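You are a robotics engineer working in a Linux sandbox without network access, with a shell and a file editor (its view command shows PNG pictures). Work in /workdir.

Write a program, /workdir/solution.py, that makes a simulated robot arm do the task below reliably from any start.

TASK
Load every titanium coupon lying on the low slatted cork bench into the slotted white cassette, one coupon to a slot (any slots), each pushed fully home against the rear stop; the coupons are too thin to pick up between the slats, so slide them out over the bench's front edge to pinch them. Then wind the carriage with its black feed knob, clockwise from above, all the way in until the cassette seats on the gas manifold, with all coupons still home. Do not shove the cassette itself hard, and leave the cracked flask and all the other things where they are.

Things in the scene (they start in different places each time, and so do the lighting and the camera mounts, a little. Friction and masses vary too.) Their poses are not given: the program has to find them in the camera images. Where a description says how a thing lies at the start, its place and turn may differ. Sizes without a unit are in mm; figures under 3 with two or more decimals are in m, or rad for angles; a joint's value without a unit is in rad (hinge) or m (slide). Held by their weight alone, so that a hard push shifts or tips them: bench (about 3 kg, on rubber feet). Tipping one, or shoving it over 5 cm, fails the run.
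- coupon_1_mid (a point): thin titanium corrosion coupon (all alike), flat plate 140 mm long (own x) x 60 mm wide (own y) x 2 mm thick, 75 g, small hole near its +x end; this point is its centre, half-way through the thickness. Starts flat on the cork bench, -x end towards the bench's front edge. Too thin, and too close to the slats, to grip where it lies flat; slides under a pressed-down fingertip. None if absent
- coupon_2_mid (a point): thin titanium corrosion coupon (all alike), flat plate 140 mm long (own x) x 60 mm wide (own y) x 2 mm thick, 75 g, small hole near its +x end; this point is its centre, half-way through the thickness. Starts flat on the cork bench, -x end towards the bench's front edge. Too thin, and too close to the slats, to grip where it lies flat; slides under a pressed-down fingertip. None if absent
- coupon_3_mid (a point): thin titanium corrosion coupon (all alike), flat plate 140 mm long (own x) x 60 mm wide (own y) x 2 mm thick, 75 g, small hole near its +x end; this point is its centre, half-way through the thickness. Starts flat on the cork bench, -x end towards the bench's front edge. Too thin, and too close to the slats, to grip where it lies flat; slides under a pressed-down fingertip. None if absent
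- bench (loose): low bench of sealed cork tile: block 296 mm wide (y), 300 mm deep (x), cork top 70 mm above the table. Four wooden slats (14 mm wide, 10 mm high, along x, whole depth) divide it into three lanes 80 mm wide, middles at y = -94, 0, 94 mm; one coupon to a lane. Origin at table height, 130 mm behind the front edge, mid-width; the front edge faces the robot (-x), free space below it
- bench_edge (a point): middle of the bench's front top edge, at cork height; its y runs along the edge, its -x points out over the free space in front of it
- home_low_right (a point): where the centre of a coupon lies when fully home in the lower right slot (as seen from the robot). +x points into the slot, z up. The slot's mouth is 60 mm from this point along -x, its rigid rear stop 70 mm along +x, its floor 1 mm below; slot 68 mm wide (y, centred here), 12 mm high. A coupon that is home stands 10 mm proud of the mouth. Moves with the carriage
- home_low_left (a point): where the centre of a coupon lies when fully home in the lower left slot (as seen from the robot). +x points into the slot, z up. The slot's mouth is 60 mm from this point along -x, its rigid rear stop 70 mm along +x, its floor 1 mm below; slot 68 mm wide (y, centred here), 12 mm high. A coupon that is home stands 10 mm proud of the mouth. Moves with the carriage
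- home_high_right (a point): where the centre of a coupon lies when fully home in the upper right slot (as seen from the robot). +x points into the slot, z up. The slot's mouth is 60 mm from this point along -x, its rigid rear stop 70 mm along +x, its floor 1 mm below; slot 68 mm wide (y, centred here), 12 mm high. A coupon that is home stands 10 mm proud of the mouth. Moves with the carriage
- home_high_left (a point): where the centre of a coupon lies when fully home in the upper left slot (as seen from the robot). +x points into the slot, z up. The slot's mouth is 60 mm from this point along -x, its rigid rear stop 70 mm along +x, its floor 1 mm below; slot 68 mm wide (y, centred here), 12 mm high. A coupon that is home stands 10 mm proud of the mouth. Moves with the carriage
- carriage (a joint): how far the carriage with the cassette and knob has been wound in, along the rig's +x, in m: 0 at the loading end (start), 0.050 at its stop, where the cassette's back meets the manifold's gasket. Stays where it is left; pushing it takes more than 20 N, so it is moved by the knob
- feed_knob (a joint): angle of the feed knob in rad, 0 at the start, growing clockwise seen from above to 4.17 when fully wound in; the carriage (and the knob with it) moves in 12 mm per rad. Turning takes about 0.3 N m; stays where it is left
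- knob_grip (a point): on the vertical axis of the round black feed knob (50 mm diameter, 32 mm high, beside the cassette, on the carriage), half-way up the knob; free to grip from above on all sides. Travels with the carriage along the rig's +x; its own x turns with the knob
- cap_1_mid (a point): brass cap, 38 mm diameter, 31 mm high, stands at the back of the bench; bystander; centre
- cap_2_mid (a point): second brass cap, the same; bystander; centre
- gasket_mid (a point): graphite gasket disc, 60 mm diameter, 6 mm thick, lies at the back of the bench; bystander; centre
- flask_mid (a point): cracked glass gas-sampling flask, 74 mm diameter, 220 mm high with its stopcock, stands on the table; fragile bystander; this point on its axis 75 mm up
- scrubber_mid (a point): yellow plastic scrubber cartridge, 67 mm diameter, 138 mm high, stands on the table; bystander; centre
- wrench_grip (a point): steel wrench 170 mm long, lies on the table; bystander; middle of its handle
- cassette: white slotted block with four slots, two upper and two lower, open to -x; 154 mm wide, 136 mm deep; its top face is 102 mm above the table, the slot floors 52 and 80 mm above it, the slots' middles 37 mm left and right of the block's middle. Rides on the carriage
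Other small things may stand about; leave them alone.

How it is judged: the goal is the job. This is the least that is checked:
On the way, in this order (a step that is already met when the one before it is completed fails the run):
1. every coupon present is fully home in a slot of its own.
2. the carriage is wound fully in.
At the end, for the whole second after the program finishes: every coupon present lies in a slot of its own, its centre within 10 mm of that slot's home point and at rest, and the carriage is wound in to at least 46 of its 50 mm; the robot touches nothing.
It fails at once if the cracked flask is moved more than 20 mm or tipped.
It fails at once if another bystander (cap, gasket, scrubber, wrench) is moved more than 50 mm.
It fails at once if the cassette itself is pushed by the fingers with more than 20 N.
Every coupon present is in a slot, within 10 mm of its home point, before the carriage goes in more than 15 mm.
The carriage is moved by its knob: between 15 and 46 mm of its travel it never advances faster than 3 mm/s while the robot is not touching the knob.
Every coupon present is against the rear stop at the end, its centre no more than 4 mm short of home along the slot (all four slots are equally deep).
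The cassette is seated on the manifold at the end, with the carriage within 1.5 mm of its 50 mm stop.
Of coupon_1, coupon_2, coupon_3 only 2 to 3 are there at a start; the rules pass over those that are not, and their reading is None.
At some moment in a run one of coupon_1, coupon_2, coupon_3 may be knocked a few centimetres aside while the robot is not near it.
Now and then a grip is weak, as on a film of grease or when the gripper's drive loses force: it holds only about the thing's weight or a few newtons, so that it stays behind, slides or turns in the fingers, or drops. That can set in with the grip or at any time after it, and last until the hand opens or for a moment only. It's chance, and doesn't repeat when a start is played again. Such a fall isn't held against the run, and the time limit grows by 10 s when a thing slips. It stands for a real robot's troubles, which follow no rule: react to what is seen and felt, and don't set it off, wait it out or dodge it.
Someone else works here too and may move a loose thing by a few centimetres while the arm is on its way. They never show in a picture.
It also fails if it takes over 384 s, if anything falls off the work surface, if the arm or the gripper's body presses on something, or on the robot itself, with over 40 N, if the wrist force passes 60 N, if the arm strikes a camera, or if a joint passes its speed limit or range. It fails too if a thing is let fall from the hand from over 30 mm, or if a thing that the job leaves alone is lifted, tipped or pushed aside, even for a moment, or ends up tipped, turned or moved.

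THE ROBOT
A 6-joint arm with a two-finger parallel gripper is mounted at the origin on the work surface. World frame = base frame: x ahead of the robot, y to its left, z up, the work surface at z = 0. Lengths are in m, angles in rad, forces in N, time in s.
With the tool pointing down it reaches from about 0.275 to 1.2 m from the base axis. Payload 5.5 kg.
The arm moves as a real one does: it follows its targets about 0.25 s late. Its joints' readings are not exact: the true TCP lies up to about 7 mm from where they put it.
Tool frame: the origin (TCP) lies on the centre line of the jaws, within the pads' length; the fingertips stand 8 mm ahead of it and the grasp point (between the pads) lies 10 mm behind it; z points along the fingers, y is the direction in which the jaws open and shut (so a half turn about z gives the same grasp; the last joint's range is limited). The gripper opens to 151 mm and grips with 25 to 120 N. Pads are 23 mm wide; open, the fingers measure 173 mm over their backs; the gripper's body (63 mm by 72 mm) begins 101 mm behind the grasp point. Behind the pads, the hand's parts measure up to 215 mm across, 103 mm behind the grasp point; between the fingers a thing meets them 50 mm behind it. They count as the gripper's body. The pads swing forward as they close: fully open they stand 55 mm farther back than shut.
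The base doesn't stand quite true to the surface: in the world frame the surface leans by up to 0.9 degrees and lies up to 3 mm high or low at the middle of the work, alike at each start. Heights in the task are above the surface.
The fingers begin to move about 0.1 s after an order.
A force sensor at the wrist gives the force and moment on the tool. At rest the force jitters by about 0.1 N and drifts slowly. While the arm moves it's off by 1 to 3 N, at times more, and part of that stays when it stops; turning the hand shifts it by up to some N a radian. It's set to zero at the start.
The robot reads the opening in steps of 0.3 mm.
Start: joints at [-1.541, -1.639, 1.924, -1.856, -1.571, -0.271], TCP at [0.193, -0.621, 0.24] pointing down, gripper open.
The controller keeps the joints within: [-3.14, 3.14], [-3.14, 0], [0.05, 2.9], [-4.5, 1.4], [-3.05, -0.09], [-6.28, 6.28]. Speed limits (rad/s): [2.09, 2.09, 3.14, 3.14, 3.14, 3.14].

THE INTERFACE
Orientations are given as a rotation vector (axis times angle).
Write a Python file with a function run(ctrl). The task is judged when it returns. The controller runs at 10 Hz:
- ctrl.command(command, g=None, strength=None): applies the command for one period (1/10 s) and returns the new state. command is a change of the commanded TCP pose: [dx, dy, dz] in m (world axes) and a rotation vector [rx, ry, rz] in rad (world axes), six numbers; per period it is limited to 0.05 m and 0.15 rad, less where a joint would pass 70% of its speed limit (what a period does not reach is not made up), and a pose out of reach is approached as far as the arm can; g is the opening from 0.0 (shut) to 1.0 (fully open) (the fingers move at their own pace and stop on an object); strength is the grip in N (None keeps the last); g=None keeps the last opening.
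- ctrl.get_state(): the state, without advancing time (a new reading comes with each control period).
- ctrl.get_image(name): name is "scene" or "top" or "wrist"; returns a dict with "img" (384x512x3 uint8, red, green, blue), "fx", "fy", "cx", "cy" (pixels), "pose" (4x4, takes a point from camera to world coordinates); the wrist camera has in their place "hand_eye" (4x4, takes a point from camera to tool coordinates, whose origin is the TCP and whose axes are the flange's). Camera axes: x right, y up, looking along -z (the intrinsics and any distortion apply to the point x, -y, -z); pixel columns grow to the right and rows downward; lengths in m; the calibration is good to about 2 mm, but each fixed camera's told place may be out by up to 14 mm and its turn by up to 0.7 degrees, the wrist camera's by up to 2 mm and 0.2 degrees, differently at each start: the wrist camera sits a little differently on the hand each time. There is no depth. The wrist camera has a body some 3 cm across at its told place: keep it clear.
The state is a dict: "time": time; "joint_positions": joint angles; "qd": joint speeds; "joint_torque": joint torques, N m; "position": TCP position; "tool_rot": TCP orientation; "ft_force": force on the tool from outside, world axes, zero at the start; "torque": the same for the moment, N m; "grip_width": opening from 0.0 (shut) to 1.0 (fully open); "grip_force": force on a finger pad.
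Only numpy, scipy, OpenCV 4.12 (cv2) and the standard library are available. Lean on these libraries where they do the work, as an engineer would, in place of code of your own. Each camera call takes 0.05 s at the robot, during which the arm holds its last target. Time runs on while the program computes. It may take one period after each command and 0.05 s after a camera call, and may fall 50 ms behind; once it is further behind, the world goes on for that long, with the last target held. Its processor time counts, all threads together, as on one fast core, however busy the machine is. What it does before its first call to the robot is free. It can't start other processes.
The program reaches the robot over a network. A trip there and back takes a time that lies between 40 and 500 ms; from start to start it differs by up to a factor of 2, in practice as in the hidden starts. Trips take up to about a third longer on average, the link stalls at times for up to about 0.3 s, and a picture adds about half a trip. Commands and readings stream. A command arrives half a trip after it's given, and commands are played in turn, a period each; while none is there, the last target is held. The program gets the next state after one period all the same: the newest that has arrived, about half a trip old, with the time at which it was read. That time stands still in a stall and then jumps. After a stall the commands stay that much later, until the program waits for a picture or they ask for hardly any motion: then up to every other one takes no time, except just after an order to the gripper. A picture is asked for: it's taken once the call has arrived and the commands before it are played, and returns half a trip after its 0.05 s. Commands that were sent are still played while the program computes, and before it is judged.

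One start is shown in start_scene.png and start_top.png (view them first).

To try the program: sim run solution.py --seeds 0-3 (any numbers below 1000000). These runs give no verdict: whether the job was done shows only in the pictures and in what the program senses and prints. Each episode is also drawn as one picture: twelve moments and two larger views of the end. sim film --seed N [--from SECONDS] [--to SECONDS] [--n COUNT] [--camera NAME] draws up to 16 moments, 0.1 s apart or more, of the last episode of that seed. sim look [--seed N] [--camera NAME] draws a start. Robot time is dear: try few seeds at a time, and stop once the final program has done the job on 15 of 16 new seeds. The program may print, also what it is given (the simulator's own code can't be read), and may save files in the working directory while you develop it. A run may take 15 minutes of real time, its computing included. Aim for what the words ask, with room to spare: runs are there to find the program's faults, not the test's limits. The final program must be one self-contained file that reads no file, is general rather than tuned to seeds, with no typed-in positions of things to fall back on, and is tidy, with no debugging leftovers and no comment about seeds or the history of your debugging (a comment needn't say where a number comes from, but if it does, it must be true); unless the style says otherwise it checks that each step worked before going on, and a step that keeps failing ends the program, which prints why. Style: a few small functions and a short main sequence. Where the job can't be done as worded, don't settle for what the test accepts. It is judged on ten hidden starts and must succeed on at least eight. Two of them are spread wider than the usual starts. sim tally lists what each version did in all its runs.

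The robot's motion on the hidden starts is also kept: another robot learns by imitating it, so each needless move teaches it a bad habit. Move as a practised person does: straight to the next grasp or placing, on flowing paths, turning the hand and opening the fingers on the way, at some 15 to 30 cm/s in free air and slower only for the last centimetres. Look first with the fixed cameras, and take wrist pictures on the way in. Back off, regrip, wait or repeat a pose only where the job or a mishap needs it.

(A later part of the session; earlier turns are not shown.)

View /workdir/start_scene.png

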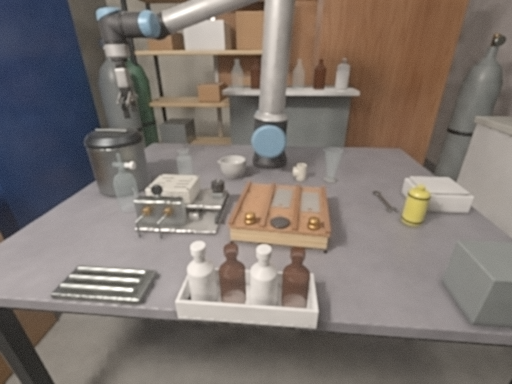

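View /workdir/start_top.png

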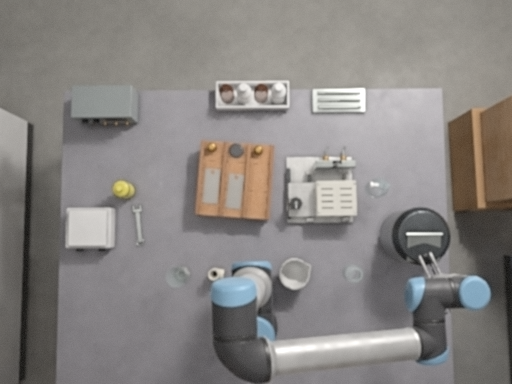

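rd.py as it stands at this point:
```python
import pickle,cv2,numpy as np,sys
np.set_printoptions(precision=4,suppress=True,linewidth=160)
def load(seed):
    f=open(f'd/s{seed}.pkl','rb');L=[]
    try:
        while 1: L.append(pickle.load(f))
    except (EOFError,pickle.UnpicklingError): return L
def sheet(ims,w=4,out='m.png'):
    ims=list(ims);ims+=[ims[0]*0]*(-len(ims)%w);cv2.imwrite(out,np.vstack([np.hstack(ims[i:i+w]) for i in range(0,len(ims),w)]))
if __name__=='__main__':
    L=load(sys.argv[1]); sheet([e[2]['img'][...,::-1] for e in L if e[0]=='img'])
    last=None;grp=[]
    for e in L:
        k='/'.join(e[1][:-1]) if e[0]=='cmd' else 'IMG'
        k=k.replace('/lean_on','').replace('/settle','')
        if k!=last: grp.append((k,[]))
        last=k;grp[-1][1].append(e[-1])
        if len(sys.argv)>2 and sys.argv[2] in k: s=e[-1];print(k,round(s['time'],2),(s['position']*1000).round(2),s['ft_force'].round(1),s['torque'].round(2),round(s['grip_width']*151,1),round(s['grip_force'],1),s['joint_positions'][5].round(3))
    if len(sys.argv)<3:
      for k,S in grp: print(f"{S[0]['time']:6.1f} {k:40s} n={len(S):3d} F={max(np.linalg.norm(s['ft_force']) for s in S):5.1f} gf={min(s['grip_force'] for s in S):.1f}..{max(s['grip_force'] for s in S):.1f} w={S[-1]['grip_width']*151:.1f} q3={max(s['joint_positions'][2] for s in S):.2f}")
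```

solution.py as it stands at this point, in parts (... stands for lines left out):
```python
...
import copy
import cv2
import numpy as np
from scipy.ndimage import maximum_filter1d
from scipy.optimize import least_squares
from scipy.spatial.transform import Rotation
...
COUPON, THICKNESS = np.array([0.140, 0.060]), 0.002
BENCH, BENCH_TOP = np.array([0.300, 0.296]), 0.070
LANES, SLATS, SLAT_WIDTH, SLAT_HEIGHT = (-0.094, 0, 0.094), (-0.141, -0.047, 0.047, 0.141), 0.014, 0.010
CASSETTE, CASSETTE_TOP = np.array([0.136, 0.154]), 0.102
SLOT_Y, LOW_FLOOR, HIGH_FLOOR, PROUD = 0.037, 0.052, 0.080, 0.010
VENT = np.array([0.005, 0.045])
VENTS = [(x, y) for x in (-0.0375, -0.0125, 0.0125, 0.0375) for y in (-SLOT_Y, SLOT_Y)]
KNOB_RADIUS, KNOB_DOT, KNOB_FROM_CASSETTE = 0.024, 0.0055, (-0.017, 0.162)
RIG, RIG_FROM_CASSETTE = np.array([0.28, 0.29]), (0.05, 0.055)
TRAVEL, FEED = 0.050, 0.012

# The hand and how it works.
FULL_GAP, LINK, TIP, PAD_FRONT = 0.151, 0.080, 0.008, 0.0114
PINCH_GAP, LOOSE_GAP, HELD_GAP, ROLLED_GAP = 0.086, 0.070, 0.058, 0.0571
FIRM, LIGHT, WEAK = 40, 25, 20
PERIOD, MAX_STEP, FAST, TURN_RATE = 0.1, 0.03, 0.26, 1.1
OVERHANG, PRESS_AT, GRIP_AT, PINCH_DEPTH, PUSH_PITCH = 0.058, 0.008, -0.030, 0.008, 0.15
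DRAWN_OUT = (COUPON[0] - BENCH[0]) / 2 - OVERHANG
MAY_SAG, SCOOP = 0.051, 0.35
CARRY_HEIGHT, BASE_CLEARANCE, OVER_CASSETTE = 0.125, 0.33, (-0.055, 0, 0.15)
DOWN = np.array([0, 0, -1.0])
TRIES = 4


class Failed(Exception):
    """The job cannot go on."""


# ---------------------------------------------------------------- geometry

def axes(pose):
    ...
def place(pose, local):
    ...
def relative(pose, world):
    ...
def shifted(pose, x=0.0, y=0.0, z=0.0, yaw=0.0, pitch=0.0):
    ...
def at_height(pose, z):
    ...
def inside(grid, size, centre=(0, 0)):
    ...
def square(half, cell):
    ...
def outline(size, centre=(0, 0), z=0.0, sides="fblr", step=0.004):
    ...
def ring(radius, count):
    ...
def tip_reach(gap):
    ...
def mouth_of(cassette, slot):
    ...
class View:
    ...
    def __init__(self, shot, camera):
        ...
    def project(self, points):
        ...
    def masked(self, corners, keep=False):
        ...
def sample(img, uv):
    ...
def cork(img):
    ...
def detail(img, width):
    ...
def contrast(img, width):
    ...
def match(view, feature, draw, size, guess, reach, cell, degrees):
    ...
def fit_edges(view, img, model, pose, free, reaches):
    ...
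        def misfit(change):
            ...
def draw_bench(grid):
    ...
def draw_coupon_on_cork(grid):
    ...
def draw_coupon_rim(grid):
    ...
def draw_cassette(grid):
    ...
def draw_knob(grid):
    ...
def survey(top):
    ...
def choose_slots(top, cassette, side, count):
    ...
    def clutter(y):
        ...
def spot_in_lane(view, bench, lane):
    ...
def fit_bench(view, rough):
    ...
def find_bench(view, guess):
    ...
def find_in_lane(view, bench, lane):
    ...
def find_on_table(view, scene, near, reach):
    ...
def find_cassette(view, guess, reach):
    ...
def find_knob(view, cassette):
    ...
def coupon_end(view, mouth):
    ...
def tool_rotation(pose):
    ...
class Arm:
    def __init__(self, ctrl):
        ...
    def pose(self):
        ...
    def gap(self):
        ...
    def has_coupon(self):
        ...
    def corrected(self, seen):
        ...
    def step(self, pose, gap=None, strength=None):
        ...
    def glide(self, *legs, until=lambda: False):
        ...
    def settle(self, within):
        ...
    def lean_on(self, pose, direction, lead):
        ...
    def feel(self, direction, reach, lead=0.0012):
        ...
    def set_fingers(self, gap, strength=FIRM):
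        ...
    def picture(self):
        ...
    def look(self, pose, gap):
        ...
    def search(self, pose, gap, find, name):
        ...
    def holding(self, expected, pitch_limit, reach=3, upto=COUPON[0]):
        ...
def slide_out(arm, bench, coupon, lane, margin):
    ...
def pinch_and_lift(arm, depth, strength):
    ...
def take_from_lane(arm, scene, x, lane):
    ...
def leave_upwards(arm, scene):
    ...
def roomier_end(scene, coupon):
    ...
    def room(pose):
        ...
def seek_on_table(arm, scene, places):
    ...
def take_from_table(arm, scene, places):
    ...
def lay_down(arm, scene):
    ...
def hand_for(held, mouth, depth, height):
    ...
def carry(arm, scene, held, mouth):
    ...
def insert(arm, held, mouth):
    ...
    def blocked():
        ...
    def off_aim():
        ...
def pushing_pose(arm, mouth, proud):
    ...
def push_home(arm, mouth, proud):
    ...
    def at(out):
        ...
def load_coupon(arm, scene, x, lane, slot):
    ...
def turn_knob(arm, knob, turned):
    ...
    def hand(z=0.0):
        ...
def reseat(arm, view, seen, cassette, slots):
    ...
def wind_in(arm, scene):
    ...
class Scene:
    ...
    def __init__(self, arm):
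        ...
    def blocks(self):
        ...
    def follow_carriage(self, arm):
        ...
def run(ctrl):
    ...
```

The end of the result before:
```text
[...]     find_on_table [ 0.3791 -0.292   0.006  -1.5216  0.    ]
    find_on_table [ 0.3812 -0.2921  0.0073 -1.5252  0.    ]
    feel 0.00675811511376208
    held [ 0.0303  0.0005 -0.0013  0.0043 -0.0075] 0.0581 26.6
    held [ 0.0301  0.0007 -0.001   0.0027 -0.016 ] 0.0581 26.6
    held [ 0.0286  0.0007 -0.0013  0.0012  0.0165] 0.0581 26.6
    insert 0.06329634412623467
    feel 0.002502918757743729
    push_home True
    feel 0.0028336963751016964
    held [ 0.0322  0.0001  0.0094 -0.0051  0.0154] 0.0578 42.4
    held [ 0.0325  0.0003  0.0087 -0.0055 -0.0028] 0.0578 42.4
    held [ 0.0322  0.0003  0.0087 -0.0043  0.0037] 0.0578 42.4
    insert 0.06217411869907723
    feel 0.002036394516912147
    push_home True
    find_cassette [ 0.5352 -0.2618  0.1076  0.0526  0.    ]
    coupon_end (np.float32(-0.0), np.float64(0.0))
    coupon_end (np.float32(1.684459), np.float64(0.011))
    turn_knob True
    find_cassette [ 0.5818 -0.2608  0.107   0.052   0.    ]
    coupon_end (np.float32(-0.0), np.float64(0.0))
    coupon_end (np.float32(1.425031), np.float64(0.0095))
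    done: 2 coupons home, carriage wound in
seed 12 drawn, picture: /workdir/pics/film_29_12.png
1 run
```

```bash
cd /workdir && python3 rd.py 12 | grep -E "push_home|insert|pinch|follow"; python3 rd.py 12 push_home | tail -52 | head -34
```

View /workdir/pics/film_29_12.png

```text
  13.4 take_from_lane/pinch_and_lift/set_fingers n=  5 F=  6.8 gf=0.0..41.2 w=57.8 q3=2.32
  13.9 take_from_lane/pinch_and_lift/glide      n=  5 F=  6.3 gf=41.3..42.4 w=57.8 q3=2.32
  14.4 take_from_lane/pinch_and_lift            n=  2 F=  1.3 gf=42.4..42.4 w=57.8 q3=2.31
  15.0 take_from_lane/pinch_and_lift/glide      n=  6 F=  1.3 gf=42.4..42.4 w=57.8 q3=2.29
  15.6 take_from_lane/pinch_and_lift            n=  3 F=  1.3 gf=42.4..42.4 w=57.8 q3=2.28
  15.8 take_from_lane/pinch_and_lift/set_fingers n=  4 F=  1.3 gf=0.0..42.4 w=70.1 q3=2.27
  23.2 take_from_lane/pinch_and_lift/set_fingers n=  5 F=  5.9 gf=0.0..41.5 w=57.8 q3=2.32
  23.7 take_from_lane/pinch_and_lift/glide      n=  5 F=  5.7 gf=41.3..42.4 w=57.8 q3=2.32
  24.2 take_from_lane/pinch_and_lift            n=  2 F=  1.2 gf=42.4..42.4 w=57.8 q3=2.31
  27.5 insert/g/insert/glide                    n= 20 F= 27.1 gf=42.4..42.5 w=57.8 q3=2.47
  35.7 follow_carriage/search/look/glide        n= 23 F=  2.5 gf=0.0..0.0 w=70.1 q3=2.43
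  38.0 follow_carriage/search/look              n=  5 F=  2.1 gf=0.0..0.0 w=70.1 q3=2.11
  51.5 take_from_table/pinch_and_lift/set_fingers n=  4 F= 20.7 gf=0.0..21.0 w=58.7 q3=2.50
  51.9 take_from_table/pinch_and_lift/glide     n=  5 F=  6.8 gf=25.2..26.6 w=58.1 q3=2.50
  52.4 take_from_table/pinch_and_lift           n=  2 F=  1.4 gf=26.6..26.6 w=58.1 q3=2.49
  55.5 insert/g/insert/glide                    n= 13 F=  1.9 gf=26.6..26.6 w=58.1 q3=2.45
  57.1 insert/g/insert/glide                    n=  9 F=  1.8 gf=26.6..26.6 w=58.1 q3=2.43
  58.0 insert/g/insert                          n=  4 F=  1.1 gf=26.6..26.6 w=58.1 q3=2.38
  58.4 insert/g/insert/set_fingers              n=  4 F=  1.1 gf=0.0..45.7 w=69.8 q3=2.35
  58.8 g/push_home/glide                        n=  6 F=  2.9 gf=0.0..0.0 w=70.1 q3=2.40
  59.4 g/push_home                              n=  3 F=  2.0 gf=0.0..0.0 w=70.1 q3=2.50
  59.7 g/push_home/glide                        n= 13 F=  2.0 gf=0.0..0.2 w=0.0 q3=2.52
  61.0 g/push_home/_ff/feel                     n= 21 F=  2.7 gf=0.1..1.0 w=0.0 q3=2.45
  75.2 take_from_lane/pinch_and_lift/set_fingers n=  6 F=  5.6 gf=0.0..41.3 w=57.8 q3=2.23
  75.8 take_from_lane/pinch_and_lift/glide      n=  5 F=  5.6 gf=41.4..42.4 w=57.8 q3=2.23
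  76.2 take_from_lane/pinch_and_lift            n=  3 F=  1.7 gf=42.4..42.4 w=57.8 q3=2.23
  80.5 insert/g/insert/glide                    n= 14 F=  2.5 gf=42.4..42.4 w=57.8 q3=2.40
  82.2 insert/g/insert/glide                    n=  9 F=  2.3 gf=42.4..42.4 w=57.8 q3=2.38
  83.0 insert/g/insert                          n=  3 F=  1.8 gf=42.4..42.4 w=57.8 q3=2.33
  83.4 insert/g/insert/set_fingers              n=  4 F=  1.3 gf=0.0..42.4 w=69.3 q3=2.31
  83.8 g/push_home/glide                        n=  6 F=  2.2 gf=0.0..0.0 w=70.1 q3=2.34
  84.4 g/push_home                              n=  3 F=  1.9 gf=0.0..0.0 w=70.1 q3=2.44
  84.7 g/push_home/glide                        n= 14 F=  2.1 gf=0.0..0.4 w=0.0 q3=2.46
  86.1 g/push_home/_ff/feel                     n= 19 F=  4.0 gf=0.1..1.4 w=0.0 q3=2.39
g/push_home/_ff/feel 62.09 [ 442.09 -229.61   86.7 ] [-0.7  0.  -0. ] [-0.03  0.54  0.02] 0.0 0.1 -0.993
g/push_home/_ff/feel 62.16 [ 442.21 -229.61   86.7 ] [-0.7 -0.1  0.2] [-0.02  0.53  0.02] 0.0 0.1 -0.993
g/push_home/_ff/feel 62.31 [ 442.47 -229.59   86.69] [-0.8 -0.1  0.3] [-0.02  0.53  0.02] 0.0 0.1 -0.993
g/push_home/_ff/feel 62.4 [ 442.66 -229.59   86.71] [-0.7 -0.  -0.1] [-0.02  0.54  0.03] 0.0 0.1 -0.992
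g/push_home/_ff/feel 62.5 [ 442.88 -229.56   86.69] [-0.6  0.1  0.1] [-0.03  0.54  0.02] 0.0 0.1 -0.992
g/push_home/_ff/feel 62.61 [ 443.08 -229.56   86.69] [-0.7  0.1 -0.2] [-0.03  0.55  0.02] 0.0 0.1 -0.991
g/push_home/_ff/feel 62.67 [ 443.23 -229.58   86.71] [-0.7  0.3  0.1] [-0.04  0.55  0.01] 0.0 0.1 -0.991
g/push_home/_ff/feel 62.69 [ 443.26 -229.55   86.7 ] [-0.5  0.1 -0. ] [-0.03  0.55  0.01] 0.0 0.1 -0.991
g/push_home/_ff/feel 62.91 [ 443.68 -229.53   86.7 ] [-1.2  0.1 -0. ] [-0.03  0.72  0.01] 0.0 0.4 -0.99
g/push_home/_ff/feel 63.01 [ 443.81 -229.52   86.65] [-2.6  0.2  0.7] [0.   1.23 0.03] 0.0 1.0 -0.99
g/push_home/glide 83.77 [ 434.56 -304.15   81.89] [-0.7  0.1  0.1] [ 0.01 -0.06  0.03] 70.1 0.0 -1.001
g/push_home/glide 83.86 [ 434.65 -304.13   81.9 ] [-0.8  0.2 -0. ] [ 0.   -0.07  0.02] 70.1 0.0 -1.001
g/push_home/glide 83.97 [ 434.31 -304.22   81.89] [ 0.1  0.2 -0.1] [ 0.02 -0.15  0.02] 70.1 0.0 -1.002
g/push_home/glide 84.08 [ 431.57 -304.43   81.75] [ 1.4 -0.9  0.5] [ 0.05 -0.24 -0.  ] 70.1 0.0 -1.011
g/push_home/glide 84.17 [ 424.87 -304.88   81.38] [ 2.1 -0.6  0.2] [ 0.02 -0.26  0.03] 70.1 0.0 -1.033
g/push_home/glide 84.22 [ 419.2 -305.3   81.1] [ 0.8 -0.8 -0.7] [-0.   -0.13  0.01] 70.1 0.0 -1.053
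g/push_home 84.36 [ 399.06 -306.46   79.88] [0.2 0.8 0.9] [-0.04  0.32  0.01] 70.1 0.0 -1.124
g/push_home 84.46 [ 386.48 -307.     78.9 ] [-1.8 -0.5 -0.5] [-0.06  0.53  0.02] 70.1 0.0 -1.172
g/push_home 84.55 [ 378.86 -307.28   78.2 ] [-1.5  0.2  0.4] [-0.03  0.55  0.01] 70.1 0.0 -1.203
g/push_home/glide 84.66 [ 373.94 -307.52   77.74] [-1.3  0.4  0. ] [-0.01  0.53  0.01] 70.1 0.0 -1.224
g/push_home/glide 84.76 [ 371.75 -307.57   77.49] [-0.5 -0.1 -0. ] [-0.02  0.49  0.01] 70.1 0.0 -1.233
g/push_home/glide 84.83 [ 370.97 -307.61   77.41] [-0.6 -0.3 -0.1] [-0.01  0.48  0.02] 70.1 0.0 -1.237
g/push_home/glide 84.97 [ 370.72 -307.58   77.33] [-0.7  0.   0.3] [-0.01  0.49  0.01] 57.0 0.0 -1.239
g/push_home/glide 85.07 [ 372.03 -307.49   77.38] [-1.3 -0.1  0.2] [-0.01  0.51  0.01] 41.1 0.0 -1.237
g/push_home/glide 85.16 [ 374.57 -307.37   77.59] [-1.7 -0.3  0.5] [-0.02  0.47  0.02] 26.3 0.0 -1.231
g/push_home/glide 85.27 [ 379.16 -307.15   78.35] [-1.6  0.3  0.5] [-0.01  0.47  0.04] 8.9 0.0 -1.221
g/push_home/glide 85.37 [ 384.71 -306.86   79.69] [-1.7  1.2 -0.3] [-0.02  0.86  0.04] 0.0 0.4 -1.208
g/push_home/glide 85.47 [ 391.17 -306.56   81.54] [-0.7 -0.3 -0.2] [-0.03  0.61  0.02] 0.0 0.2 -1.193
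g/push_home/glide 85.57 [ 398.41 -306.22   83.48] [-0.2 -1.1  0.1] [-0.02  0.62  0.03] 0.0 0.2 -1.177
g/push_home/glide 85.67 [ 406.88 -305.81   85.07] [-0.9  0.4  0.6] [-0.05  0.62  0.03] 0.0 0.2 -1.159
g/push_home/glide 85.75 [ 413.04 -305.49   85.79] [-0.9 -1.   0.2] [-0.04  0.56  0.01] -0.0 0.1 -1.146
g/push_home/glide 85.88 [ 422.82 -304.91   86.38] [-0.4 -0.8  0.4] [-0.02  0.47  0.03] -0.0 0.1 -1.126
g/push_home/glide 85.97 [ 429.02 -304.53   86.56] [-1.1 -0.3 -0.1] [-0.02  0.49  0.03] 0.0 0.1 -1.113
g/push_home/_ff/feel 86.06 [ 434.2  -304.21   86.64] [-1.   0.4  0.3] [-0.03  0.48  0.03] 0.0 0.1 -1.103
```

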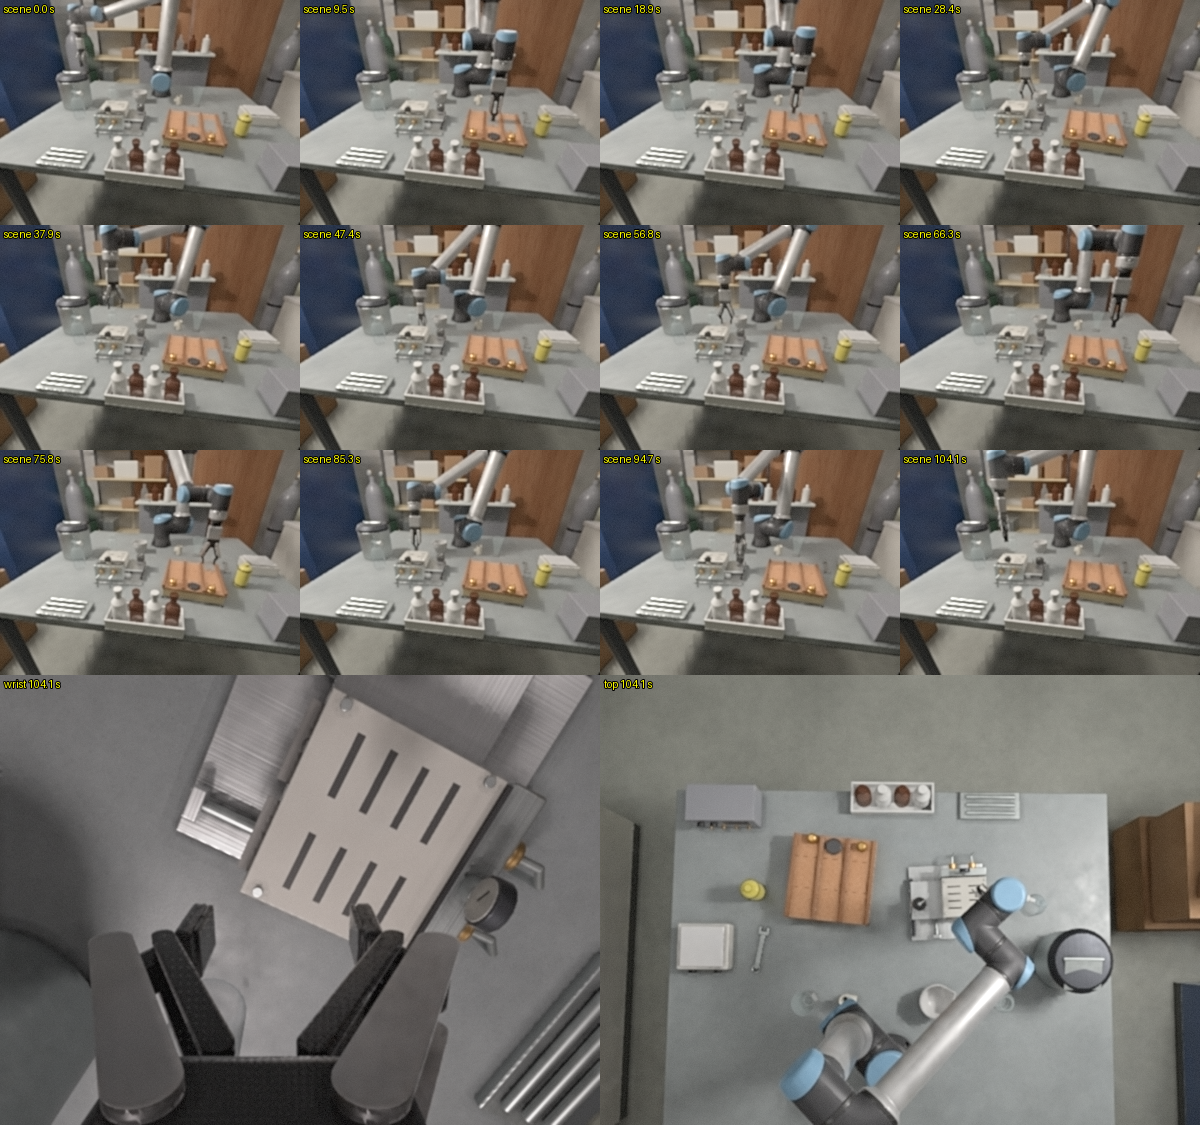

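```bash
cd /workdir && python3 - <<'E'
s=open('solution.py').read()
a=s.index('# The hand and how it works.'); b=s.index('class Failed')
s=s[:a]+'''# The hand: its size, its openings and its grip forces.
FULL_GAP, LINK, TIP, PAD_FRONT = 0.151, 0.080, 0.008, 0.0114
PINCH_GAP, LOOSE_GAP = 0.086, 0.070
HELD_GAP, ROLLED_GAP = 0.058, 0.0571    # on a coupon held square, and on one that has rolled between the pads
FIRM, LIGHT, WEAK = 40, 25, 20

# The way of working.
PERIOD, MAX_STEP, FAST, TURN_RATE = 0.1, 0.03, 0.26, 1.1
OVERHANG = 0.058
DRAWN_OUT = (COUPON[0] - BENCH[0]) / 2 - OVERHANG    # the overhanging coupon's centre along the bench
PRESS_AT, GRIP_AT, PINCH_DEPTH = 0.008, -0.030, 0.008    # from the centre of the coupon's top face
PUSH_PITCH = 0.15
MAY_SAG, SCOOP = 0.051, 0.35    # a coupon standing out this far may droop, and is pushed up this slope
CARRY_HEIGHT, BASE_CLEARANCE, OVER_CASSETTE = 0.125, 0.33, (-0.055, 0, 0.15)
DOWN = np.array([0, 0, -1.0])
TRIES = 4


'''+s[b:]
open('solution.py','w').write(s)
E
sim run solution.py --seeds 100-105 | tee v1.txt
```

```text
seed 100: ran (69.37 s, 0.53 s of it while the program computed)
  peaks (forces smoothed over 0.04 s; joint_speed as a share of its limit): {'wrist_N': 13.66, 'joint_speed': 0.39}; upsets: ['coupon_3 knocked at 12.5 s']
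  printed:
    done: 2 coupons home, carriage wound in
seed 101: ran (64.87 s, 0.49 s of it while the program computed)
  peaks (forces smoothed over 0.04 s; joint_speed as a share of its limit): {'wrist_N': 16.9, 'joint_speed': 0.34}; upsets: ['coupon_2 knocked at 61.4 s']
  printed:
    done: 2 coupons home, carriage wound in
seed 102: ran (62.62 s, 0.63 s of it while the program computed)
  peaks (forces smoothed over 0.04 s; joint_speed as a share of its limit): {'wrist_N': 16.45, 'joint_speed': 0.37}; upsets: ['coupon_2 knocked at 15.9 s']
  printed:
    done: 2 coupons home, carriage wound in
seed 103: ran (64.12 s, 0.58 s of it while the program computed)
  peaks (forces smoothed over 0.04 s; joint_speed as a share of its limit): {'wrist_N': 18.35, 'joint_speed': 0.37}; upsets: ['coupon_3 knocked at 27.2 s']
  printed:
    done: 2 coupons home, carriage wound in
seed 104: ran (64.85 s, 0.59 s of it while the program computed)
  peaks (forces smoothed over 0.04 s; joint_speed as a share of its limit): {'wrist_N': 14.32, 'joint_speed': 0.32}; upsets: ['coupon_1 knocked at 31.0 s']
  printed:
    done: 2 coupons home, carriage wound in
seed 105: ran (93.72 s, 0.74 s of it while the program computed)
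  peaks (forces smoothed over 0.04 s; joint_speed as a share of its limit): {'wrist_N': 23.69, 'joint_speed': 0.36}; upsets: ['coupon_2 knocked at 51.3 s']
  printed:
    done: 3 coupons home, carriage wound in
seed 100 drawn, picture: /workdir/pics/film_35_100.png
seed 101 drawn, picture: /workdir/pics/film_35_101.png
seed 102 drawn, picture: /workdir/pics/film_35_102.png
seed 103 drawn, picture: /workdir/pics/film_35_103.png
seed 104 drawn, picture: /workdir/pics/film_35_104.png
seed 105 drawn, picture: /workdir/pics/film_35_105.png
6 run
```

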